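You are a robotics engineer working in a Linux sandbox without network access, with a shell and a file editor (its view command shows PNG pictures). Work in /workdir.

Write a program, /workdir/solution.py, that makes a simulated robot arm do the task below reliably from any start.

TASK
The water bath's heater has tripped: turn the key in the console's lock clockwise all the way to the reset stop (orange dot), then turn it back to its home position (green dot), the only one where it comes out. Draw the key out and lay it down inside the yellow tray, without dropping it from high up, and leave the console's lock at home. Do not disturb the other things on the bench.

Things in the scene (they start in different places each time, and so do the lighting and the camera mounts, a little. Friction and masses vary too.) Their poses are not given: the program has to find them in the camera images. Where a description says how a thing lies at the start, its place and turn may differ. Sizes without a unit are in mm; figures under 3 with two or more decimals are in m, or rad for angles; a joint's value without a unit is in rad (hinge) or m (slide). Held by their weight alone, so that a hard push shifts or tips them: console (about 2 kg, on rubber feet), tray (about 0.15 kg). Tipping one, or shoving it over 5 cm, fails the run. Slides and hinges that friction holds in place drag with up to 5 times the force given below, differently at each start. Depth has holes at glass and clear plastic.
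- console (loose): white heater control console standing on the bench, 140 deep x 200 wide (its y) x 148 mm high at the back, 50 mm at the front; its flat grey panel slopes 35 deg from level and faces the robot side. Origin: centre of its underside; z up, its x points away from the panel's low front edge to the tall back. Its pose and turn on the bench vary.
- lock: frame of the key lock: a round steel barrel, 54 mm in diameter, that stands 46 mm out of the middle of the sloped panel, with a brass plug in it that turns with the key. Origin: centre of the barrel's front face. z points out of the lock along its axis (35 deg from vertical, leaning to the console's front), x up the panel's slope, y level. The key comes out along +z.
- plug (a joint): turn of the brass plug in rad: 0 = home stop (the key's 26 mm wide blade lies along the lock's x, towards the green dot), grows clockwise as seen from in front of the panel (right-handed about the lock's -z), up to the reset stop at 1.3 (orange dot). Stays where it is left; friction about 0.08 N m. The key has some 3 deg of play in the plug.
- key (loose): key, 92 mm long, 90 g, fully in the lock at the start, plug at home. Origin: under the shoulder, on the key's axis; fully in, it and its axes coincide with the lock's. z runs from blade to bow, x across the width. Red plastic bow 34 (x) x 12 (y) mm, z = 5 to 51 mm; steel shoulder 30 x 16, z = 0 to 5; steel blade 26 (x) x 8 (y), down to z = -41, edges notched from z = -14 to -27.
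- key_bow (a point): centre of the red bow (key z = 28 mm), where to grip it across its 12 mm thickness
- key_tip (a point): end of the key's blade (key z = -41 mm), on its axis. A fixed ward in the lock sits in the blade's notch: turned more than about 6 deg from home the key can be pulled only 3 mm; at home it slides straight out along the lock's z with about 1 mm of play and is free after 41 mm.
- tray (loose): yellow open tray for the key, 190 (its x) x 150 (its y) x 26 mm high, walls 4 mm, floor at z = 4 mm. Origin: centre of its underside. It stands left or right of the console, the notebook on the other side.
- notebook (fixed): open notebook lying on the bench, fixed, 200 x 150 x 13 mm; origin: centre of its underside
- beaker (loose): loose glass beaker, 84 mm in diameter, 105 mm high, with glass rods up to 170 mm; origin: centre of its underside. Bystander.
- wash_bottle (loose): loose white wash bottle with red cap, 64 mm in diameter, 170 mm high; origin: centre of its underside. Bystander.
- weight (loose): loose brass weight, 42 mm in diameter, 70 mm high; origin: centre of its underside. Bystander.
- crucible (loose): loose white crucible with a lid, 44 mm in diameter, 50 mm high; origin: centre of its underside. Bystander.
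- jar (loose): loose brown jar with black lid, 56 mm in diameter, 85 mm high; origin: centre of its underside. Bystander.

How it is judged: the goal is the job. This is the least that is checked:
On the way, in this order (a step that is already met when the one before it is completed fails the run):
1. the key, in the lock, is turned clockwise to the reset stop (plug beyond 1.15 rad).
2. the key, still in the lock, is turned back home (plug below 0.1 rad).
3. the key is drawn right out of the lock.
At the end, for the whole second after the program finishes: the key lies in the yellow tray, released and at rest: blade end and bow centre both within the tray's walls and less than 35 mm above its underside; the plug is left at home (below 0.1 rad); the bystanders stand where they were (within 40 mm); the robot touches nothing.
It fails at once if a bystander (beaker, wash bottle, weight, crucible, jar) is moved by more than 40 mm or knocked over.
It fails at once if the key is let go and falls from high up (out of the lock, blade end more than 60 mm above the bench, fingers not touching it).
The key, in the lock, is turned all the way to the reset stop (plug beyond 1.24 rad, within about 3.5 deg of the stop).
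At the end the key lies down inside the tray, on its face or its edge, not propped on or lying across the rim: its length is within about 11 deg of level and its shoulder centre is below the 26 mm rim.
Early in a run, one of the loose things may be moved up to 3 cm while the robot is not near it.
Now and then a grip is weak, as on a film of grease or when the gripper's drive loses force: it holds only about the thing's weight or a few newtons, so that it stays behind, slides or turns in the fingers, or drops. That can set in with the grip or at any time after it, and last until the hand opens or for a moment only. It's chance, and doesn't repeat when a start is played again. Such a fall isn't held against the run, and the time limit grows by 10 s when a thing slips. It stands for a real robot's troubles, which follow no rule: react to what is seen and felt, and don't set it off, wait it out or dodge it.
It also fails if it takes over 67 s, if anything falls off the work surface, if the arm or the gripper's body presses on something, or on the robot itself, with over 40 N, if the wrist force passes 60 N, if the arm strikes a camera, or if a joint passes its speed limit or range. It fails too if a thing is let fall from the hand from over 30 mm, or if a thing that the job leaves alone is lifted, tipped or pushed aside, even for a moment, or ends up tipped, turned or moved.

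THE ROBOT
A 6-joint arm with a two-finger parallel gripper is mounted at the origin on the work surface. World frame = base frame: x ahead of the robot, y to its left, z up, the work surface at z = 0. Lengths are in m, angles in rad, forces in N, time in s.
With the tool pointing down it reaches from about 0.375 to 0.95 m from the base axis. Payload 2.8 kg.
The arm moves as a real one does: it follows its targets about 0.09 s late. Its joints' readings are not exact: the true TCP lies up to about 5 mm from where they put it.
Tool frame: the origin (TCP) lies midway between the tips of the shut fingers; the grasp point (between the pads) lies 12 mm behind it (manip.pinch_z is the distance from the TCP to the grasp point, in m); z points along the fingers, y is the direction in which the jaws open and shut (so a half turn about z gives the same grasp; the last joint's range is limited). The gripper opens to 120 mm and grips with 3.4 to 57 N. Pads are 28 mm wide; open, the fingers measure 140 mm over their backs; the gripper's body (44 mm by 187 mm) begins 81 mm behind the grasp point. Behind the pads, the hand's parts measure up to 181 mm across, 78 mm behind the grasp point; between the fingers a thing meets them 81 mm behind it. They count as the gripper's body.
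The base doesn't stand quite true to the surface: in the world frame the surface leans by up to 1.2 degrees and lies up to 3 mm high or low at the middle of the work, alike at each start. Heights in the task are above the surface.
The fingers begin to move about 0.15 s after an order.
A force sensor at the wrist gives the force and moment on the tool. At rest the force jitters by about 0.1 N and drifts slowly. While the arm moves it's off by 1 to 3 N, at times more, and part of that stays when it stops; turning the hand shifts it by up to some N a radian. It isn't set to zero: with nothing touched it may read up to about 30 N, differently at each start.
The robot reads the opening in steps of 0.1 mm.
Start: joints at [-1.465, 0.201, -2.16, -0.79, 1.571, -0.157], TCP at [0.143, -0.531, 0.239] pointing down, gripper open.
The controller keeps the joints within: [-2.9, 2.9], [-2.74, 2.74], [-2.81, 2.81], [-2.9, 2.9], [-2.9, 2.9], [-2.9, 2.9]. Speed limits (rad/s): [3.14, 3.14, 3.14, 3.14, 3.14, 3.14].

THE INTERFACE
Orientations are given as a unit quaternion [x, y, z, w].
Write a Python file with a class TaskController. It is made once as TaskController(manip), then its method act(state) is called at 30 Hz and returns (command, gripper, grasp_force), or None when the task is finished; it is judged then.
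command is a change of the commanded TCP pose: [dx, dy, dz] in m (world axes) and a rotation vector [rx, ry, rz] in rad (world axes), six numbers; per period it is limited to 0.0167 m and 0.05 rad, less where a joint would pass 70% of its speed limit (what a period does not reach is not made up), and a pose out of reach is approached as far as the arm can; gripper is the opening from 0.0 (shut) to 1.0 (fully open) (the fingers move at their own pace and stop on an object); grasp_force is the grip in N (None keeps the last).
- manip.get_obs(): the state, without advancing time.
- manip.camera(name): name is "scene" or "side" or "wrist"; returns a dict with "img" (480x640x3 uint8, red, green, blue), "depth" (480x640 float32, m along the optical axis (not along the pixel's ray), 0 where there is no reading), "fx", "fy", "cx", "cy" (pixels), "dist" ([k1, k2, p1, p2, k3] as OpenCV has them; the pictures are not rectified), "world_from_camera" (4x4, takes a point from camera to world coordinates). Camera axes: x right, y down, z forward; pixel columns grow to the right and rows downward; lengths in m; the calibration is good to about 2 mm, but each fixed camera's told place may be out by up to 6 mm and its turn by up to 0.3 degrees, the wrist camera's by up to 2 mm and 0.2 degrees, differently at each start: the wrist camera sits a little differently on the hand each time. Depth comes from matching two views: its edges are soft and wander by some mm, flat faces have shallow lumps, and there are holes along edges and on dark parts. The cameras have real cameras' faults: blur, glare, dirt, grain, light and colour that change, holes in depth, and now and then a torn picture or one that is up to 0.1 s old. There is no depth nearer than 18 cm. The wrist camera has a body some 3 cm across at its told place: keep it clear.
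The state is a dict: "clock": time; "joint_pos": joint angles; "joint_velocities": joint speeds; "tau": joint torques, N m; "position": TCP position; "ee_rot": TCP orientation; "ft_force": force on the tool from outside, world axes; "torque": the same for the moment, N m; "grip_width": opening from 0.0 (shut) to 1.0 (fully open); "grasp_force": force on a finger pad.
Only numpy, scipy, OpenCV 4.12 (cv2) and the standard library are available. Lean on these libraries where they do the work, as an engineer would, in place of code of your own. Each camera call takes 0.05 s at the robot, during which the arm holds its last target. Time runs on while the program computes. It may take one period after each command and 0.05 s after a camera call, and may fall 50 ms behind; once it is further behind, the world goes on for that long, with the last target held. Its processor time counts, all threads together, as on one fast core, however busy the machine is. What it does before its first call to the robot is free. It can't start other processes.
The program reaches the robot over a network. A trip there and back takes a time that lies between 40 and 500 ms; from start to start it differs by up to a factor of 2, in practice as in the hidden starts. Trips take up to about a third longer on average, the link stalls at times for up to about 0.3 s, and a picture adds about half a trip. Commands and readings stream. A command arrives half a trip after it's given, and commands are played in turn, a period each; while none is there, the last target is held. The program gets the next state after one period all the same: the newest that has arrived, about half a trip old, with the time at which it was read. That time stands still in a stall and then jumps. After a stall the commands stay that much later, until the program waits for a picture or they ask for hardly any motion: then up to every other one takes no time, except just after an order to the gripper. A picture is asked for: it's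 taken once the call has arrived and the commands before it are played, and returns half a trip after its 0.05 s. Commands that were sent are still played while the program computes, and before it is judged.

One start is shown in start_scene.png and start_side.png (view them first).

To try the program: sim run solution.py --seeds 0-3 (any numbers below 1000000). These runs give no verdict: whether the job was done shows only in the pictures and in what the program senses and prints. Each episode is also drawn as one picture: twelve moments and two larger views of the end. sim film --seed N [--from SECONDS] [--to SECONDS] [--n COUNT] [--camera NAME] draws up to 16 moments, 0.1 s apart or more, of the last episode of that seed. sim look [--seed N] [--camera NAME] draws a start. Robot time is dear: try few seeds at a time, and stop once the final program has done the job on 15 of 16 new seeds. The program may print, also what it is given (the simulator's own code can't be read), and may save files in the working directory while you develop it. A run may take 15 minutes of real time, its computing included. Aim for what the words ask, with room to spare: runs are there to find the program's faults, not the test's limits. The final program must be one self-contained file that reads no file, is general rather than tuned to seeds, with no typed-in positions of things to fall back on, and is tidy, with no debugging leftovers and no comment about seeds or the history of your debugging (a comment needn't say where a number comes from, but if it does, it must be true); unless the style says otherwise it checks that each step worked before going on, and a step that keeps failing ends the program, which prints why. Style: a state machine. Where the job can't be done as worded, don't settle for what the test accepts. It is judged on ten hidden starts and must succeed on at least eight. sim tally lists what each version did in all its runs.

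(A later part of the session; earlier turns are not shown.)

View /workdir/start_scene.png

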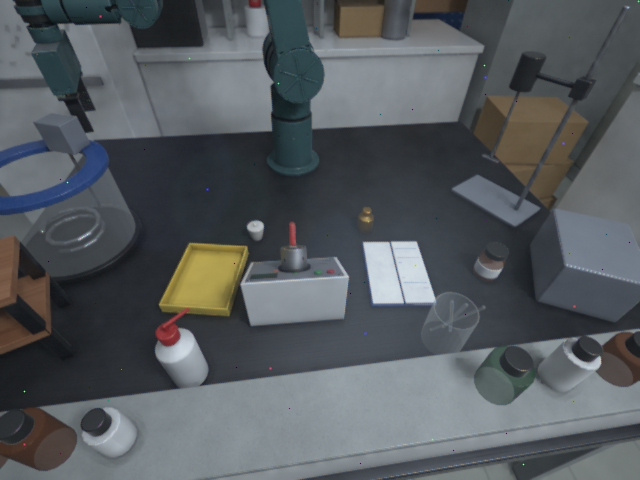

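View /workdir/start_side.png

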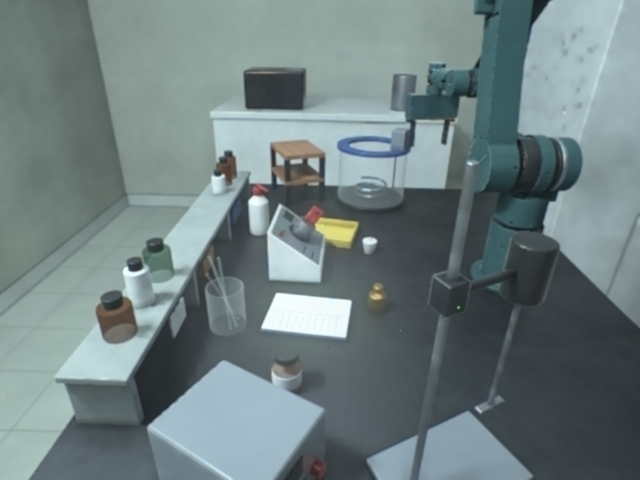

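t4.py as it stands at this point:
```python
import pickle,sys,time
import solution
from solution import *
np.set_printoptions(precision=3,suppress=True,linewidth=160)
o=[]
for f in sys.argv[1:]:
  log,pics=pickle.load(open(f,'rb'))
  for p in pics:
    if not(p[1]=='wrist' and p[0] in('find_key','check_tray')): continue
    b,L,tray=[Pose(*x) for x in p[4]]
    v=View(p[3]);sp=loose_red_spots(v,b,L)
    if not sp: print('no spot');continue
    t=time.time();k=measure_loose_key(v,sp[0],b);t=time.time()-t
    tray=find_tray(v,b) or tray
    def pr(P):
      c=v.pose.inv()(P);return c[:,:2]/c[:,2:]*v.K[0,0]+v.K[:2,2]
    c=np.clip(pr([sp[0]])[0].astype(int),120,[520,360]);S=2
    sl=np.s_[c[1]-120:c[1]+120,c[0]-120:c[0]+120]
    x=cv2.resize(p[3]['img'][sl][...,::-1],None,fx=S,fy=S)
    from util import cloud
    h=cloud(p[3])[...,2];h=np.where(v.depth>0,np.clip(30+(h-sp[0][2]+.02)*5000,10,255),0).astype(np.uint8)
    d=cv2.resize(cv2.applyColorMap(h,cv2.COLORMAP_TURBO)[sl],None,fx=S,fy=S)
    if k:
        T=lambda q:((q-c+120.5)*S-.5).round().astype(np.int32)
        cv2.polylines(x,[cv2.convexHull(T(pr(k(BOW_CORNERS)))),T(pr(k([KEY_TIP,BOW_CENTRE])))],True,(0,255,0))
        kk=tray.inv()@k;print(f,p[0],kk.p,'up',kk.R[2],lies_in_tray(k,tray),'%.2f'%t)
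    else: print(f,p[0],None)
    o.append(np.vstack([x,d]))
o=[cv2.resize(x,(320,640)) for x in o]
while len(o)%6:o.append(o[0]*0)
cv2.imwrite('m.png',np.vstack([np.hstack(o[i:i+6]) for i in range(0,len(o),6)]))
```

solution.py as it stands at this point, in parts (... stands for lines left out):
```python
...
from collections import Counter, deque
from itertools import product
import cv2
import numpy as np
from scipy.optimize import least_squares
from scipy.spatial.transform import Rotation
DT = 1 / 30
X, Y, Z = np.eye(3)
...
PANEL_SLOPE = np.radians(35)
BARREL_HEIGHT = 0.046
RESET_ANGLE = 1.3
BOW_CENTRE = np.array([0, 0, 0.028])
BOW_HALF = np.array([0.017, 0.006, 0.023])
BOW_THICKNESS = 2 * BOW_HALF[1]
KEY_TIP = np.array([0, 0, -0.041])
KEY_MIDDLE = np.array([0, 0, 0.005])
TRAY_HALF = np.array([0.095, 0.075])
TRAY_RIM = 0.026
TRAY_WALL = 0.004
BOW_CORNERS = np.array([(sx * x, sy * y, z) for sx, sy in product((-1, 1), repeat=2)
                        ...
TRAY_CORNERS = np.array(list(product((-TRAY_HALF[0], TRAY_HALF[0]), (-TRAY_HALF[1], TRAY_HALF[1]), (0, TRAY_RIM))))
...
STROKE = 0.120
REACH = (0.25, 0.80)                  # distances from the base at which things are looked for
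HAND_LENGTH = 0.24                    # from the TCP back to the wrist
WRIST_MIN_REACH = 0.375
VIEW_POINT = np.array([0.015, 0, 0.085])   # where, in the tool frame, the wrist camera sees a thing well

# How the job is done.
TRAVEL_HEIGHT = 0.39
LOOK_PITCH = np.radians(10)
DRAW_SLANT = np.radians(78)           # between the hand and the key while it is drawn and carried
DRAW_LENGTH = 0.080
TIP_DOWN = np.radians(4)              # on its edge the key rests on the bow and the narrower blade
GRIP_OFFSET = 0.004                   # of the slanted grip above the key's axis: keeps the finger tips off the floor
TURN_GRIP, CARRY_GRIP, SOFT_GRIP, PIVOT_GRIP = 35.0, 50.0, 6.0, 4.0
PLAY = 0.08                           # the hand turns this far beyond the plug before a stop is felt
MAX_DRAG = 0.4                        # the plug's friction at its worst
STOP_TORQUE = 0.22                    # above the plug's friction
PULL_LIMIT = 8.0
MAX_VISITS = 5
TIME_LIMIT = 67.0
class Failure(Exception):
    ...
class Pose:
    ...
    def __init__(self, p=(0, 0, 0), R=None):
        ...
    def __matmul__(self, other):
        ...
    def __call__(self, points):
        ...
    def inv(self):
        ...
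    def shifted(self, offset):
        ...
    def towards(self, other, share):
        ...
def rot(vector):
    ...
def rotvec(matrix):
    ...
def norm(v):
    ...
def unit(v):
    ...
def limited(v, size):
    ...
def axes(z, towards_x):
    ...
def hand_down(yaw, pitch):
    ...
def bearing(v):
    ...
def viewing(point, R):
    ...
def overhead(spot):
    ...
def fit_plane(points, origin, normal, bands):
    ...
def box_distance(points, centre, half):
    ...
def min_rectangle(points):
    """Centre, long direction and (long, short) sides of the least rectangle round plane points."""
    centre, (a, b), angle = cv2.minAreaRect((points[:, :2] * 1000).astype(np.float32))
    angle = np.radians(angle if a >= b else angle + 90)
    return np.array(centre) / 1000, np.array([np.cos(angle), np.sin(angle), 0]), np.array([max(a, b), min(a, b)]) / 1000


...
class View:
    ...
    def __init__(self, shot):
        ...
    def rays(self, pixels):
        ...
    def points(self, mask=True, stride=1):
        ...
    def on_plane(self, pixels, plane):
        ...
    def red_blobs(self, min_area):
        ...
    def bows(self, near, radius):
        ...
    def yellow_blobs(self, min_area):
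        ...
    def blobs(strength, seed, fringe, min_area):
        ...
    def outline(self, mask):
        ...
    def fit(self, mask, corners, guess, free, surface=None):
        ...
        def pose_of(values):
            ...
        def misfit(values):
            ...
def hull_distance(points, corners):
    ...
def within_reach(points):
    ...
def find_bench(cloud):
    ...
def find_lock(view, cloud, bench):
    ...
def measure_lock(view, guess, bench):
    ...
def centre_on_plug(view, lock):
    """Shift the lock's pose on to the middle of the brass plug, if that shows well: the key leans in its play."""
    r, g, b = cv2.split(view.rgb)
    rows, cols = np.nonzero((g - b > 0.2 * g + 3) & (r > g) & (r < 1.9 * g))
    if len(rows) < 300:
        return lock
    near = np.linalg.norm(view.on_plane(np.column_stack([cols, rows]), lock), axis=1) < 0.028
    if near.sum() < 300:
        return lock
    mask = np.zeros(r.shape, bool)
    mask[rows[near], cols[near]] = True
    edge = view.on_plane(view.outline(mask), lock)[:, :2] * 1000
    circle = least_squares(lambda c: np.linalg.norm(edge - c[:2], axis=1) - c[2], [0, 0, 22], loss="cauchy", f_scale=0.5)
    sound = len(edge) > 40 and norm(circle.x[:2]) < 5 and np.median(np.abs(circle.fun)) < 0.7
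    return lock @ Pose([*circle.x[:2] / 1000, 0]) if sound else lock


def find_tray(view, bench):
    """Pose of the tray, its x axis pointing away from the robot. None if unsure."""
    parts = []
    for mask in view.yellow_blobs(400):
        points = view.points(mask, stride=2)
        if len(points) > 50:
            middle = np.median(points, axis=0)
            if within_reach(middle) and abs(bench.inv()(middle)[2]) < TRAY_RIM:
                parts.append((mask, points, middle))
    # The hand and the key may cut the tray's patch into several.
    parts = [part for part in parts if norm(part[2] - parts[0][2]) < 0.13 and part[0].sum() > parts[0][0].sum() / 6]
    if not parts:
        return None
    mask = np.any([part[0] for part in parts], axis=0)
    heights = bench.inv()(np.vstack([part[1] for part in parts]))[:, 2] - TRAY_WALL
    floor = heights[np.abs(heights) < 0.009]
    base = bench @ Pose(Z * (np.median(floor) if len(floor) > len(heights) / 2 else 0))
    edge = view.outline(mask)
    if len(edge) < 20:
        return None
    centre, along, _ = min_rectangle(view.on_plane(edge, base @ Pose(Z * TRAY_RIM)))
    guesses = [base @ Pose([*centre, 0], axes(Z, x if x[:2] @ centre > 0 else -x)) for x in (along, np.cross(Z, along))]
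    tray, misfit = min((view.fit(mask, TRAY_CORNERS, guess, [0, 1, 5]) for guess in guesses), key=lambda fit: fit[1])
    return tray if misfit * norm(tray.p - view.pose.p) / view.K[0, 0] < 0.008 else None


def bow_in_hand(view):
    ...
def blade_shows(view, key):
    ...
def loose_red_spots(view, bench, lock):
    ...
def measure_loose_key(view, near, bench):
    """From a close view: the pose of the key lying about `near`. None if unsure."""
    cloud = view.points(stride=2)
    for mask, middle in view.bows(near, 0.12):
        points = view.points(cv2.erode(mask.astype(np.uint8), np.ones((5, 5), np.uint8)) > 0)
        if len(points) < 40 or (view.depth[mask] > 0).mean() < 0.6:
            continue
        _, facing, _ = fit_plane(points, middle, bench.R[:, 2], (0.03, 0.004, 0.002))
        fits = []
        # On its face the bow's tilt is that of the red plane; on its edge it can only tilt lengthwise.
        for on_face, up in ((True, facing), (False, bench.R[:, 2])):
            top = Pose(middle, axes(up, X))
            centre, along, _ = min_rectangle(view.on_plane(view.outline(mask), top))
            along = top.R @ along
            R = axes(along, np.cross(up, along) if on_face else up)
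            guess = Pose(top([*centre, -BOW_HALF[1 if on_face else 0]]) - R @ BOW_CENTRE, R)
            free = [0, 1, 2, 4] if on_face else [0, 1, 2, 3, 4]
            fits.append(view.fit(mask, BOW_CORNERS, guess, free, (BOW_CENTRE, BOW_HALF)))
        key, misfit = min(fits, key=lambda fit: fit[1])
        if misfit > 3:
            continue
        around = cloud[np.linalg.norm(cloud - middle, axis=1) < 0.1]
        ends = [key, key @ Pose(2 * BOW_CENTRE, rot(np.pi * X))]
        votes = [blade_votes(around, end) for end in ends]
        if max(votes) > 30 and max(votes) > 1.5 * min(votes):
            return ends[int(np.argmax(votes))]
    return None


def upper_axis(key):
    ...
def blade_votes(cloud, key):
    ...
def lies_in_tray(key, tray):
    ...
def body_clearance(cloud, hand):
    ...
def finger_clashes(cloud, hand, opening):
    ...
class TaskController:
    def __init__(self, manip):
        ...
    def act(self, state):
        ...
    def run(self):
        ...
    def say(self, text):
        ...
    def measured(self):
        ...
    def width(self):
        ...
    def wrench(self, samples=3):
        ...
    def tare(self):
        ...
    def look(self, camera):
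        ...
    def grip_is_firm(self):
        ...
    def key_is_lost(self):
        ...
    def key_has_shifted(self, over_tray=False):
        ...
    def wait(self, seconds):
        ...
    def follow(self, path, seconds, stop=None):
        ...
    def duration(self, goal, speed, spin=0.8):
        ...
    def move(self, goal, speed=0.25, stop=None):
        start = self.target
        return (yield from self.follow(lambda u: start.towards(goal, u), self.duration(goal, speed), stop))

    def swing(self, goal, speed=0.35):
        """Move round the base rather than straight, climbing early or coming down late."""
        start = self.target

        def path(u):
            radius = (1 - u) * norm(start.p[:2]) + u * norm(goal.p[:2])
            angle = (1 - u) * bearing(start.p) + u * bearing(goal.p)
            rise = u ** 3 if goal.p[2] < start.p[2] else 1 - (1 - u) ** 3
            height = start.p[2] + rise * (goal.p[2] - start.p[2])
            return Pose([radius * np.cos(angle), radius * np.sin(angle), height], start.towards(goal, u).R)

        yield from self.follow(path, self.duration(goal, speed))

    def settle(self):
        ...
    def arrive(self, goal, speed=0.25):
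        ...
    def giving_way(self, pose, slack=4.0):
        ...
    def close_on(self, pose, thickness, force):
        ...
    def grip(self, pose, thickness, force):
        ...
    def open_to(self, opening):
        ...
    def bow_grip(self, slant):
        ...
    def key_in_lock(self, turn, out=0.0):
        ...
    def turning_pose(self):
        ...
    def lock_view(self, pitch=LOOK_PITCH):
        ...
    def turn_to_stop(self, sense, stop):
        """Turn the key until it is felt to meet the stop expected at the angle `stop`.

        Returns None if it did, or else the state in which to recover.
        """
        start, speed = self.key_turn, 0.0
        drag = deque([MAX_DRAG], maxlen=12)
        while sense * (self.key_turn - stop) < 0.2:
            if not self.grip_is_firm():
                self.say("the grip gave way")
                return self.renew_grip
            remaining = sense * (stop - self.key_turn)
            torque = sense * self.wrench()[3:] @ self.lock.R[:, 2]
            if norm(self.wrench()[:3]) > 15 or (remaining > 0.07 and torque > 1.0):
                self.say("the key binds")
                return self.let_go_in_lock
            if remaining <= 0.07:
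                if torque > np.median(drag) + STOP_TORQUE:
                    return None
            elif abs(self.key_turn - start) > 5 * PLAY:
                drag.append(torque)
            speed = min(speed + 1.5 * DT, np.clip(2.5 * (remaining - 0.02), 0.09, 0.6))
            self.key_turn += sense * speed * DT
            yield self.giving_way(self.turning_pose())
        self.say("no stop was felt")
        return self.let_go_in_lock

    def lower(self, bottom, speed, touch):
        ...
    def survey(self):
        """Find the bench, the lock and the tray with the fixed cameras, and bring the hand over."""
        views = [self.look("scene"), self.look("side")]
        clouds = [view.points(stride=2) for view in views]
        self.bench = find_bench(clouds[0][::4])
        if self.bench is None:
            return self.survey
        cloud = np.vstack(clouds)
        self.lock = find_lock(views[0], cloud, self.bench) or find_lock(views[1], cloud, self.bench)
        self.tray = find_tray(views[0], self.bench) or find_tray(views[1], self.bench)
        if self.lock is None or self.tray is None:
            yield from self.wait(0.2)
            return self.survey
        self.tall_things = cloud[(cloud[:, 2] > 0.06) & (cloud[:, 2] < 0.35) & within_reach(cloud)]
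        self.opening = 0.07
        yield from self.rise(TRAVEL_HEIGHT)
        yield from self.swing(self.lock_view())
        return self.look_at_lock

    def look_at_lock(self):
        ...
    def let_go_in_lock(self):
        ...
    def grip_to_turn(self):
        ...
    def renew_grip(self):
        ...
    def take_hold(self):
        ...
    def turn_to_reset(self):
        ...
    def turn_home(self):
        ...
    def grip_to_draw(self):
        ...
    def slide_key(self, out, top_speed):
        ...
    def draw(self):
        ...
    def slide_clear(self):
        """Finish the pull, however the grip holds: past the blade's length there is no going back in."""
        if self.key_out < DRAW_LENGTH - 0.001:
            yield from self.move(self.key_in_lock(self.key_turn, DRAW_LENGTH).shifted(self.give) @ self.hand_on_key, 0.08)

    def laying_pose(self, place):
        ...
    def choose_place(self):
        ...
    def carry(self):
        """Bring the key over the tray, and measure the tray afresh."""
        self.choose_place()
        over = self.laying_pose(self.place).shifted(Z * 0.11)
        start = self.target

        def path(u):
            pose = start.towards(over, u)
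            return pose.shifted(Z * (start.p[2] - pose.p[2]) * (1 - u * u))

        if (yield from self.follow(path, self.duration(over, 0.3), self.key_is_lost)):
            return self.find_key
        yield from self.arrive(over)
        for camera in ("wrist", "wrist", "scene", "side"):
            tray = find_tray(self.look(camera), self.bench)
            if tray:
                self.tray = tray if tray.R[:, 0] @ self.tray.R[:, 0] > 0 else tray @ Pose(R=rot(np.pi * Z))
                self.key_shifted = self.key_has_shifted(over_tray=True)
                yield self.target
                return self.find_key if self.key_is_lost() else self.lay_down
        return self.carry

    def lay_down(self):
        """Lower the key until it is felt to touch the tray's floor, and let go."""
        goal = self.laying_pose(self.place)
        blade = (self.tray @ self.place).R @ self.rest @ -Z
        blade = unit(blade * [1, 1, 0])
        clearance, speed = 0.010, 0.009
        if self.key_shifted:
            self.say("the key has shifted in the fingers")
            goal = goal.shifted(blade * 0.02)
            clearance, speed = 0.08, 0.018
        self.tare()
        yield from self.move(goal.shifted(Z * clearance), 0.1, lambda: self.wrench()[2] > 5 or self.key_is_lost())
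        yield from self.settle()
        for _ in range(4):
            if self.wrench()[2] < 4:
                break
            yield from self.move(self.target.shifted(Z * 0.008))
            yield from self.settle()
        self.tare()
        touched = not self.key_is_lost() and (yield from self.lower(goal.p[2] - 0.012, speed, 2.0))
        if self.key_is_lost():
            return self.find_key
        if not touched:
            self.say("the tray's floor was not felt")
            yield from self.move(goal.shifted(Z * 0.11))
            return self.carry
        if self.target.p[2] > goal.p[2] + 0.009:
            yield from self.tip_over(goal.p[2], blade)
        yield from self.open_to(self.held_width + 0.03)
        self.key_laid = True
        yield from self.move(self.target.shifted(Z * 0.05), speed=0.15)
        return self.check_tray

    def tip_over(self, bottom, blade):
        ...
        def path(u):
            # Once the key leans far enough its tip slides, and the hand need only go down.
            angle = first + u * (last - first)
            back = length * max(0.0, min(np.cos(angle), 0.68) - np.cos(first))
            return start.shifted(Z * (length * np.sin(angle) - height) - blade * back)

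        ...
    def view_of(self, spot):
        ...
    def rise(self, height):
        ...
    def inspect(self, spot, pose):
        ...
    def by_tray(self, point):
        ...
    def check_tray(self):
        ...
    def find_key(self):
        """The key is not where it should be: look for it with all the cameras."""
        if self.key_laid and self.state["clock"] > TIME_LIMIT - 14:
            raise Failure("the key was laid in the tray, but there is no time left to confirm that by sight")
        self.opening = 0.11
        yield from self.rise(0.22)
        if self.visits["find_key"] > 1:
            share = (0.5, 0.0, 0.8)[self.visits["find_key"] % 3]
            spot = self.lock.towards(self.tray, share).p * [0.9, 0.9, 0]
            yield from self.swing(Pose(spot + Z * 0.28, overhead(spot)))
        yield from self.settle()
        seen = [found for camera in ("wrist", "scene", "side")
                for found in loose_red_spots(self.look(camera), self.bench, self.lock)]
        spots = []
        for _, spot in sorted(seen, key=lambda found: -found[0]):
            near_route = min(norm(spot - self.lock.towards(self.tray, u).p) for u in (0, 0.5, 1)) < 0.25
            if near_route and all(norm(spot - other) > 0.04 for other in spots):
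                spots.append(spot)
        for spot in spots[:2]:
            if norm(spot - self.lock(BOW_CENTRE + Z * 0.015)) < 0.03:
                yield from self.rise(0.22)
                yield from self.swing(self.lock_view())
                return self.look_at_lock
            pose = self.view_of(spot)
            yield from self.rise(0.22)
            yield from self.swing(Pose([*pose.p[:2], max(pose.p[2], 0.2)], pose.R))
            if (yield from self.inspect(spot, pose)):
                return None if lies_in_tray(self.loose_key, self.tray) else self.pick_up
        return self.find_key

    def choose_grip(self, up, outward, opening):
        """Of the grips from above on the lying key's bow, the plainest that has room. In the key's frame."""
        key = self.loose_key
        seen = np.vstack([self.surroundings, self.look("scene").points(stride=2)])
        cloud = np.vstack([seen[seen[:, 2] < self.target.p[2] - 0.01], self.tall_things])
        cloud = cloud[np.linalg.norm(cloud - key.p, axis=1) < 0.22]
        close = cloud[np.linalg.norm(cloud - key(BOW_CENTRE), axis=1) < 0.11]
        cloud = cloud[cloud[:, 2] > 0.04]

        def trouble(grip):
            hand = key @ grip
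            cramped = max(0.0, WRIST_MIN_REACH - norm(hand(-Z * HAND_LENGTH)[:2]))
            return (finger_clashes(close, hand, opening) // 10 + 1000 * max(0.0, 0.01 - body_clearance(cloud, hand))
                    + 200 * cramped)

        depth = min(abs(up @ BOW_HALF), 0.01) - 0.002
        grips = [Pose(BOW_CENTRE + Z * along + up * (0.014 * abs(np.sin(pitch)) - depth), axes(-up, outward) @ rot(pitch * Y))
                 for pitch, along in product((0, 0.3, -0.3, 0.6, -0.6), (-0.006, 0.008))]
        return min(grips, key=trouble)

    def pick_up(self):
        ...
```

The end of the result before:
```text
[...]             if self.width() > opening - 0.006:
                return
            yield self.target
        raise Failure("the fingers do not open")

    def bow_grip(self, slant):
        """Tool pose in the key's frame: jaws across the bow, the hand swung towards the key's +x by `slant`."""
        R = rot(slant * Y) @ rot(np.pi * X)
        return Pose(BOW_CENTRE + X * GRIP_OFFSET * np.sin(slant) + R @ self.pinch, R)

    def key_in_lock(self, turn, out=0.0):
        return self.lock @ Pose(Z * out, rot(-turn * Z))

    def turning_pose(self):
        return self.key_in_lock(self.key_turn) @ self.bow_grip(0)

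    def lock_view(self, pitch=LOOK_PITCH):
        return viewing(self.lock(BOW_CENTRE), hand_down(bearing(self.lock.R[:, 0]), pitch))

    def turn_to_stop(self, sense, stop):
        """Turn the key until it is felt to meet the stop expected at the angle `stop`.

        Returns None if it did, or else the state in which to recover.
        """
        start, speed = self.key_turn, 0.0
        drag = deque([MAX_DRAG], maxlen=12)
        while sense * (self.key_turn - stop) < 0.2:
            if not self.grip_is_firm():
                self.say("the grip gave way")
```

```bash
cd /workdir; python3 - <<'E'
s=open('solution.py').read()
def rep(a,b):
    global s
    assert s.count(a)==1,a
    s=s.replace(a,b)
rep("min(np.cos(angle), 0.68)","min(np.cos(angle), 0.62)")
rep("goal.shifted(blade * 0.02)","goal.shifted(blade * 0.025)")
rep("(start.p[2] - pose.p[2]) * (1 - u * u))","(start.p[2] - pose.p[2]) * (1 - u ** 7))")
rep('"""Bring the key over the tray, and measure the tray afresh."""','"""Bring the key over the tray, coming down only at the end, and measure the tray afresh."""')
rep("# on its edge the key rests on the bow and the narrower blade","# the blade dips this much as it is laid, which keeps the hand more upright")
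rep('''    """Centre, long direction and (long, short) sides of the least rectangle round plane points."""''','''    """Centre and long direction of the least rectangle round plane points."""''')
rep(", np.array([max(a, b), min(a, b)]) / 1000","")
s=s.replace("centre, along, _ = min_rectangle","centre, along = min_rectangle")
rep('''    circle = least_squares(''','''    if len(edge) < 40:
        return lock
    circle = least_squares(''')
rep("sound = len(edge) > 40 and norm","sound = norm")
rep('''    if len(rows) < 300:
        return lock
''','')
rep("        if len(points) < 40 or (view.depth[mask] > 0).mean() < 0.6:","        edge = view.outline(mask)\n        if len(points) < 40 or len(edge) < 20 or (view.depth[mask] > 0).mean() < 0.6:")
rep("view.on_plane(view.outline(mask), top)","view.on_plane(edge, top)")
rep('''        views = [self.look("scene"), self.look("side")]
''','''        self.opening = 0.07
        yield from self.rise(TRAVEL_HEIGHT)
        views = [self.look("scene"), self.look("side")]
''')
rep("        self.opening = 0.07\n        yield from self.rise(TRAVEL_HEIGHT)\n        yield from self.swing","        yield from self.swing")
rep('''                if torque > np.median(drag) + STOP_TORQUE:
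''','''                if torque > np.median(drag) + STOP_TORQUE:
                    self.say(f"stop felt with the hand turned to {self.key_turn:.2f} rad")
''')
rep('''        grips = [Pose(BOW_CENTRE + Z * along + up * (0.014 * abs(np.sin(pitch)) - depth), axes(-up, outward) @ rot(pitch * Y))
''','''        upright = axes(-up, outward)
        grips = [Pose(BOW_CENTRE + Z * along + up * (0.014 * abs(np.sin(pitch)) - depth), upright @ rot(pitch * Y))
''')
rep('''        start = self.target
        yield from self.follow(lambda u: start.towards(grip, u).shifted(self.lock.R[:, 2] * 0.008 * np.sin(np.pi * u)),
                               self.duration(grip, 0.1))''','''        start, lift = self.target, self.lock.R[:, 2] * 0.008
        yield from self.follow(lambda u: start.towards(grip, u).shifted(lift * np.sin(np.pi * u)),
                               self.duration(grip, 0.1))''')
rep('''            yield from self.move(self.key_in_lock(self.key_turn, DRAW_LENGTH).shifted(self.give) @ self.hand_on_key, 0.08)''','''            clear = self.key_in_lock(self.key_turn, DRAW_LENGTH) @ self.hand_on_key
            yield from self.move(clear.shifted(self.give), speed=0.08)''')
rep('''    circle = least_squares(lambda c: np.linalg.norm(edge - c[:2], axis=1) - c[2], [0, 0, 22], loss="cauchy", f_scale=0.5)''','''    circle = least_squares(lambda c: np.linalg.norm(edge - c[:2], axis=1) - c[2], [0, 0, 22],
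                           loss="cauchy", f_scale=0.5)''')
open('solution.py','w').write(s)
E
awk 'length>120{print FILENAME": "FNR}' solution.py; python3 t4.py data/run_9e86a5.pkl; sim run solution.py --seeds 100-103
cat > ends.py <<'E'
import cv2,sys,glob,os,numpy as np
o=[]
for s in sys.argv[1:]:
    f=max(glob.glob(f'pics/film_*_{s}.png'),key=os.path.getmtime);im=cv2.imread(f)
    x=np.hstack([cv2.resize(im[:225,:300],(400,300)),cv2.resize(im[450:675,900:],(400,300)),cv2.resize(im[675:,:600],(400,300)),cv2.resize(im[675:,600:],(400,300))]);cv2.putText(x,s,(150,30),0,1,(0,255,0),2);o.append(x)
cv2.imwrite('m.png',np.vstack(o))
E
python3 ends.py 100 101 102 103
```

View /workdir/m.png

```text
seed 100: ran (35.39 s, 0.06 s of it while the program computed)
  peaks (forces smoothed over 0.04 s; joint_speed as a share of its limit): {'wrist_N': 7.2, 'joint_speed': 0.49}
  printed:
      0.0 s  survey
      4.5 s  look_at_lock
      6.8 s  grip_to_turn
      9.8 s  turn_to_reset
     13.3 s  stop felt with the hand turned to 1.39 rad
     13.3 s  turn_home
     17.3 s  stop felt with the hand turned to -0.11 rad
     17.8 s  grip_to_draw
     22.6 s  draw
     26.0 s  carry
     28.8 s  lay_down
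     33.1 s  check_tray
     34.0 s  done: the lock is reset and at home, and the key lies in the tray
seed 101: ran (35.51 s, 0.06 s of it while the program computed)
  peaks (forces smoothed over 0.04 s; joint_speed as a share of its limit): {'wrist_N': 10.1, 'joint_speed': 0.49}
  printed:
      0.0 s  survey
      4.3 s  look_at_lock
      6.1 s  grip_to_turn
      9.3 s  turn_to_reset
     13.1 s  stop felt with the hand turned to 1.42 rad
     13.1 s  turn_home
     17.1 s  stop felt with the hand turned to -0.12 rad
     17.6 s  grip_to_draw
     22.6 s  draw
     26.1 s  carry
     28.9 s  lay_down
     33.1 s  check_tray
     34.1 s  done: the lock is reset and at home, and the key lies in the tray
seed 102: ran (42.27 s)
  peaks (forces smoothed over 0.04 s; joint_speed as a share of its limit): {'wrist_N': 12.21, 'joint_speed': 0.54}
  printed:
      0.0 s  survey
      4.1 s  look_at_lock
      5.7 s  grip_to_turn
      9.6 s  the grip is poor
     10.8 s  turn_to_reset
     12.1 s  the grip gave way
     12.1 s  renew_grip
     14.1 s  turn_to_reset
     17.1 s  stop felt with the hand turned to 1.44 rad
     17.1 s  turn_home
     21.3 s  stop felt with the hand turned to -0.13 rad
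     21.9 s  grip_to_draw
     26.6 s  draw
     30.0 s  carry
     33.1 s  lay_down
     33.1 s  the key has shifted in the fingers
     39.8 s  check_tray
     40.9 s  done: the lock is reset and at home, and the key lies in the tray
seed 103: ran (37.52 s)
  peaks (forces smoothed over 0.04 s; joint_speed as a share of its limit): {'wrist_N': 9.12, 'joint_speed': 0.7}
  printed:
      0.0 s  survey
      4.5 s  look_at_lock
      6.3 s  grip_to_turn
      9.4 s  turn_to_reset
     13.1 s  stop felt with the hand turned to 1.40 rad
     13.1 s  turn_home
     16.9 s  stop felt with the hand turned to -0.10 rad
     17.4 s  grip_to_draw
     22.9 s  the grip is poor
     24.1 s  draw
     27.6 s  carry
     31.1 s  lay_down
     35.1 s  check_tray
     36.2 s  done: the lock is reset and at home, and the key lies in the tray
seed 100 drawn, picture: /workdir/pics/film_24_100.png
seed 101 drawn, picture: /workdir/pics/film_24_101.png
seed 102 drawn, picture: /workdir/pics/film_24_102.png
seed 103 drawn, picture: /workdir/pics/film_24_103.png
4 run
Traceback (most recent call last):
  File "/workdir/t4.py", line 13, in <module>
    t=time.time();k=measure_loose_key(v,sp[0],b);t=time.time()-t
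                    ~~~~~~~~~~~~~~~~~^^^^^^^^^^^
  File "/workdir/solution.py", line 424, in measure_loose_key
    for mask, middle in view.bows(near, 0.12):
                        ~~~~~~~~~^^^^^^^^^^^^
  File "/workdir/solution.py", line 209, in bows
    elif norm(middle - near) < radius:
              ~~~~~~~^~~~~~
ValueError: setting an array element with a sequence. The requested array has an inhomogeneous shape after 1 dimensions. The detected shape was (2,) + inhomogeneous part.
```

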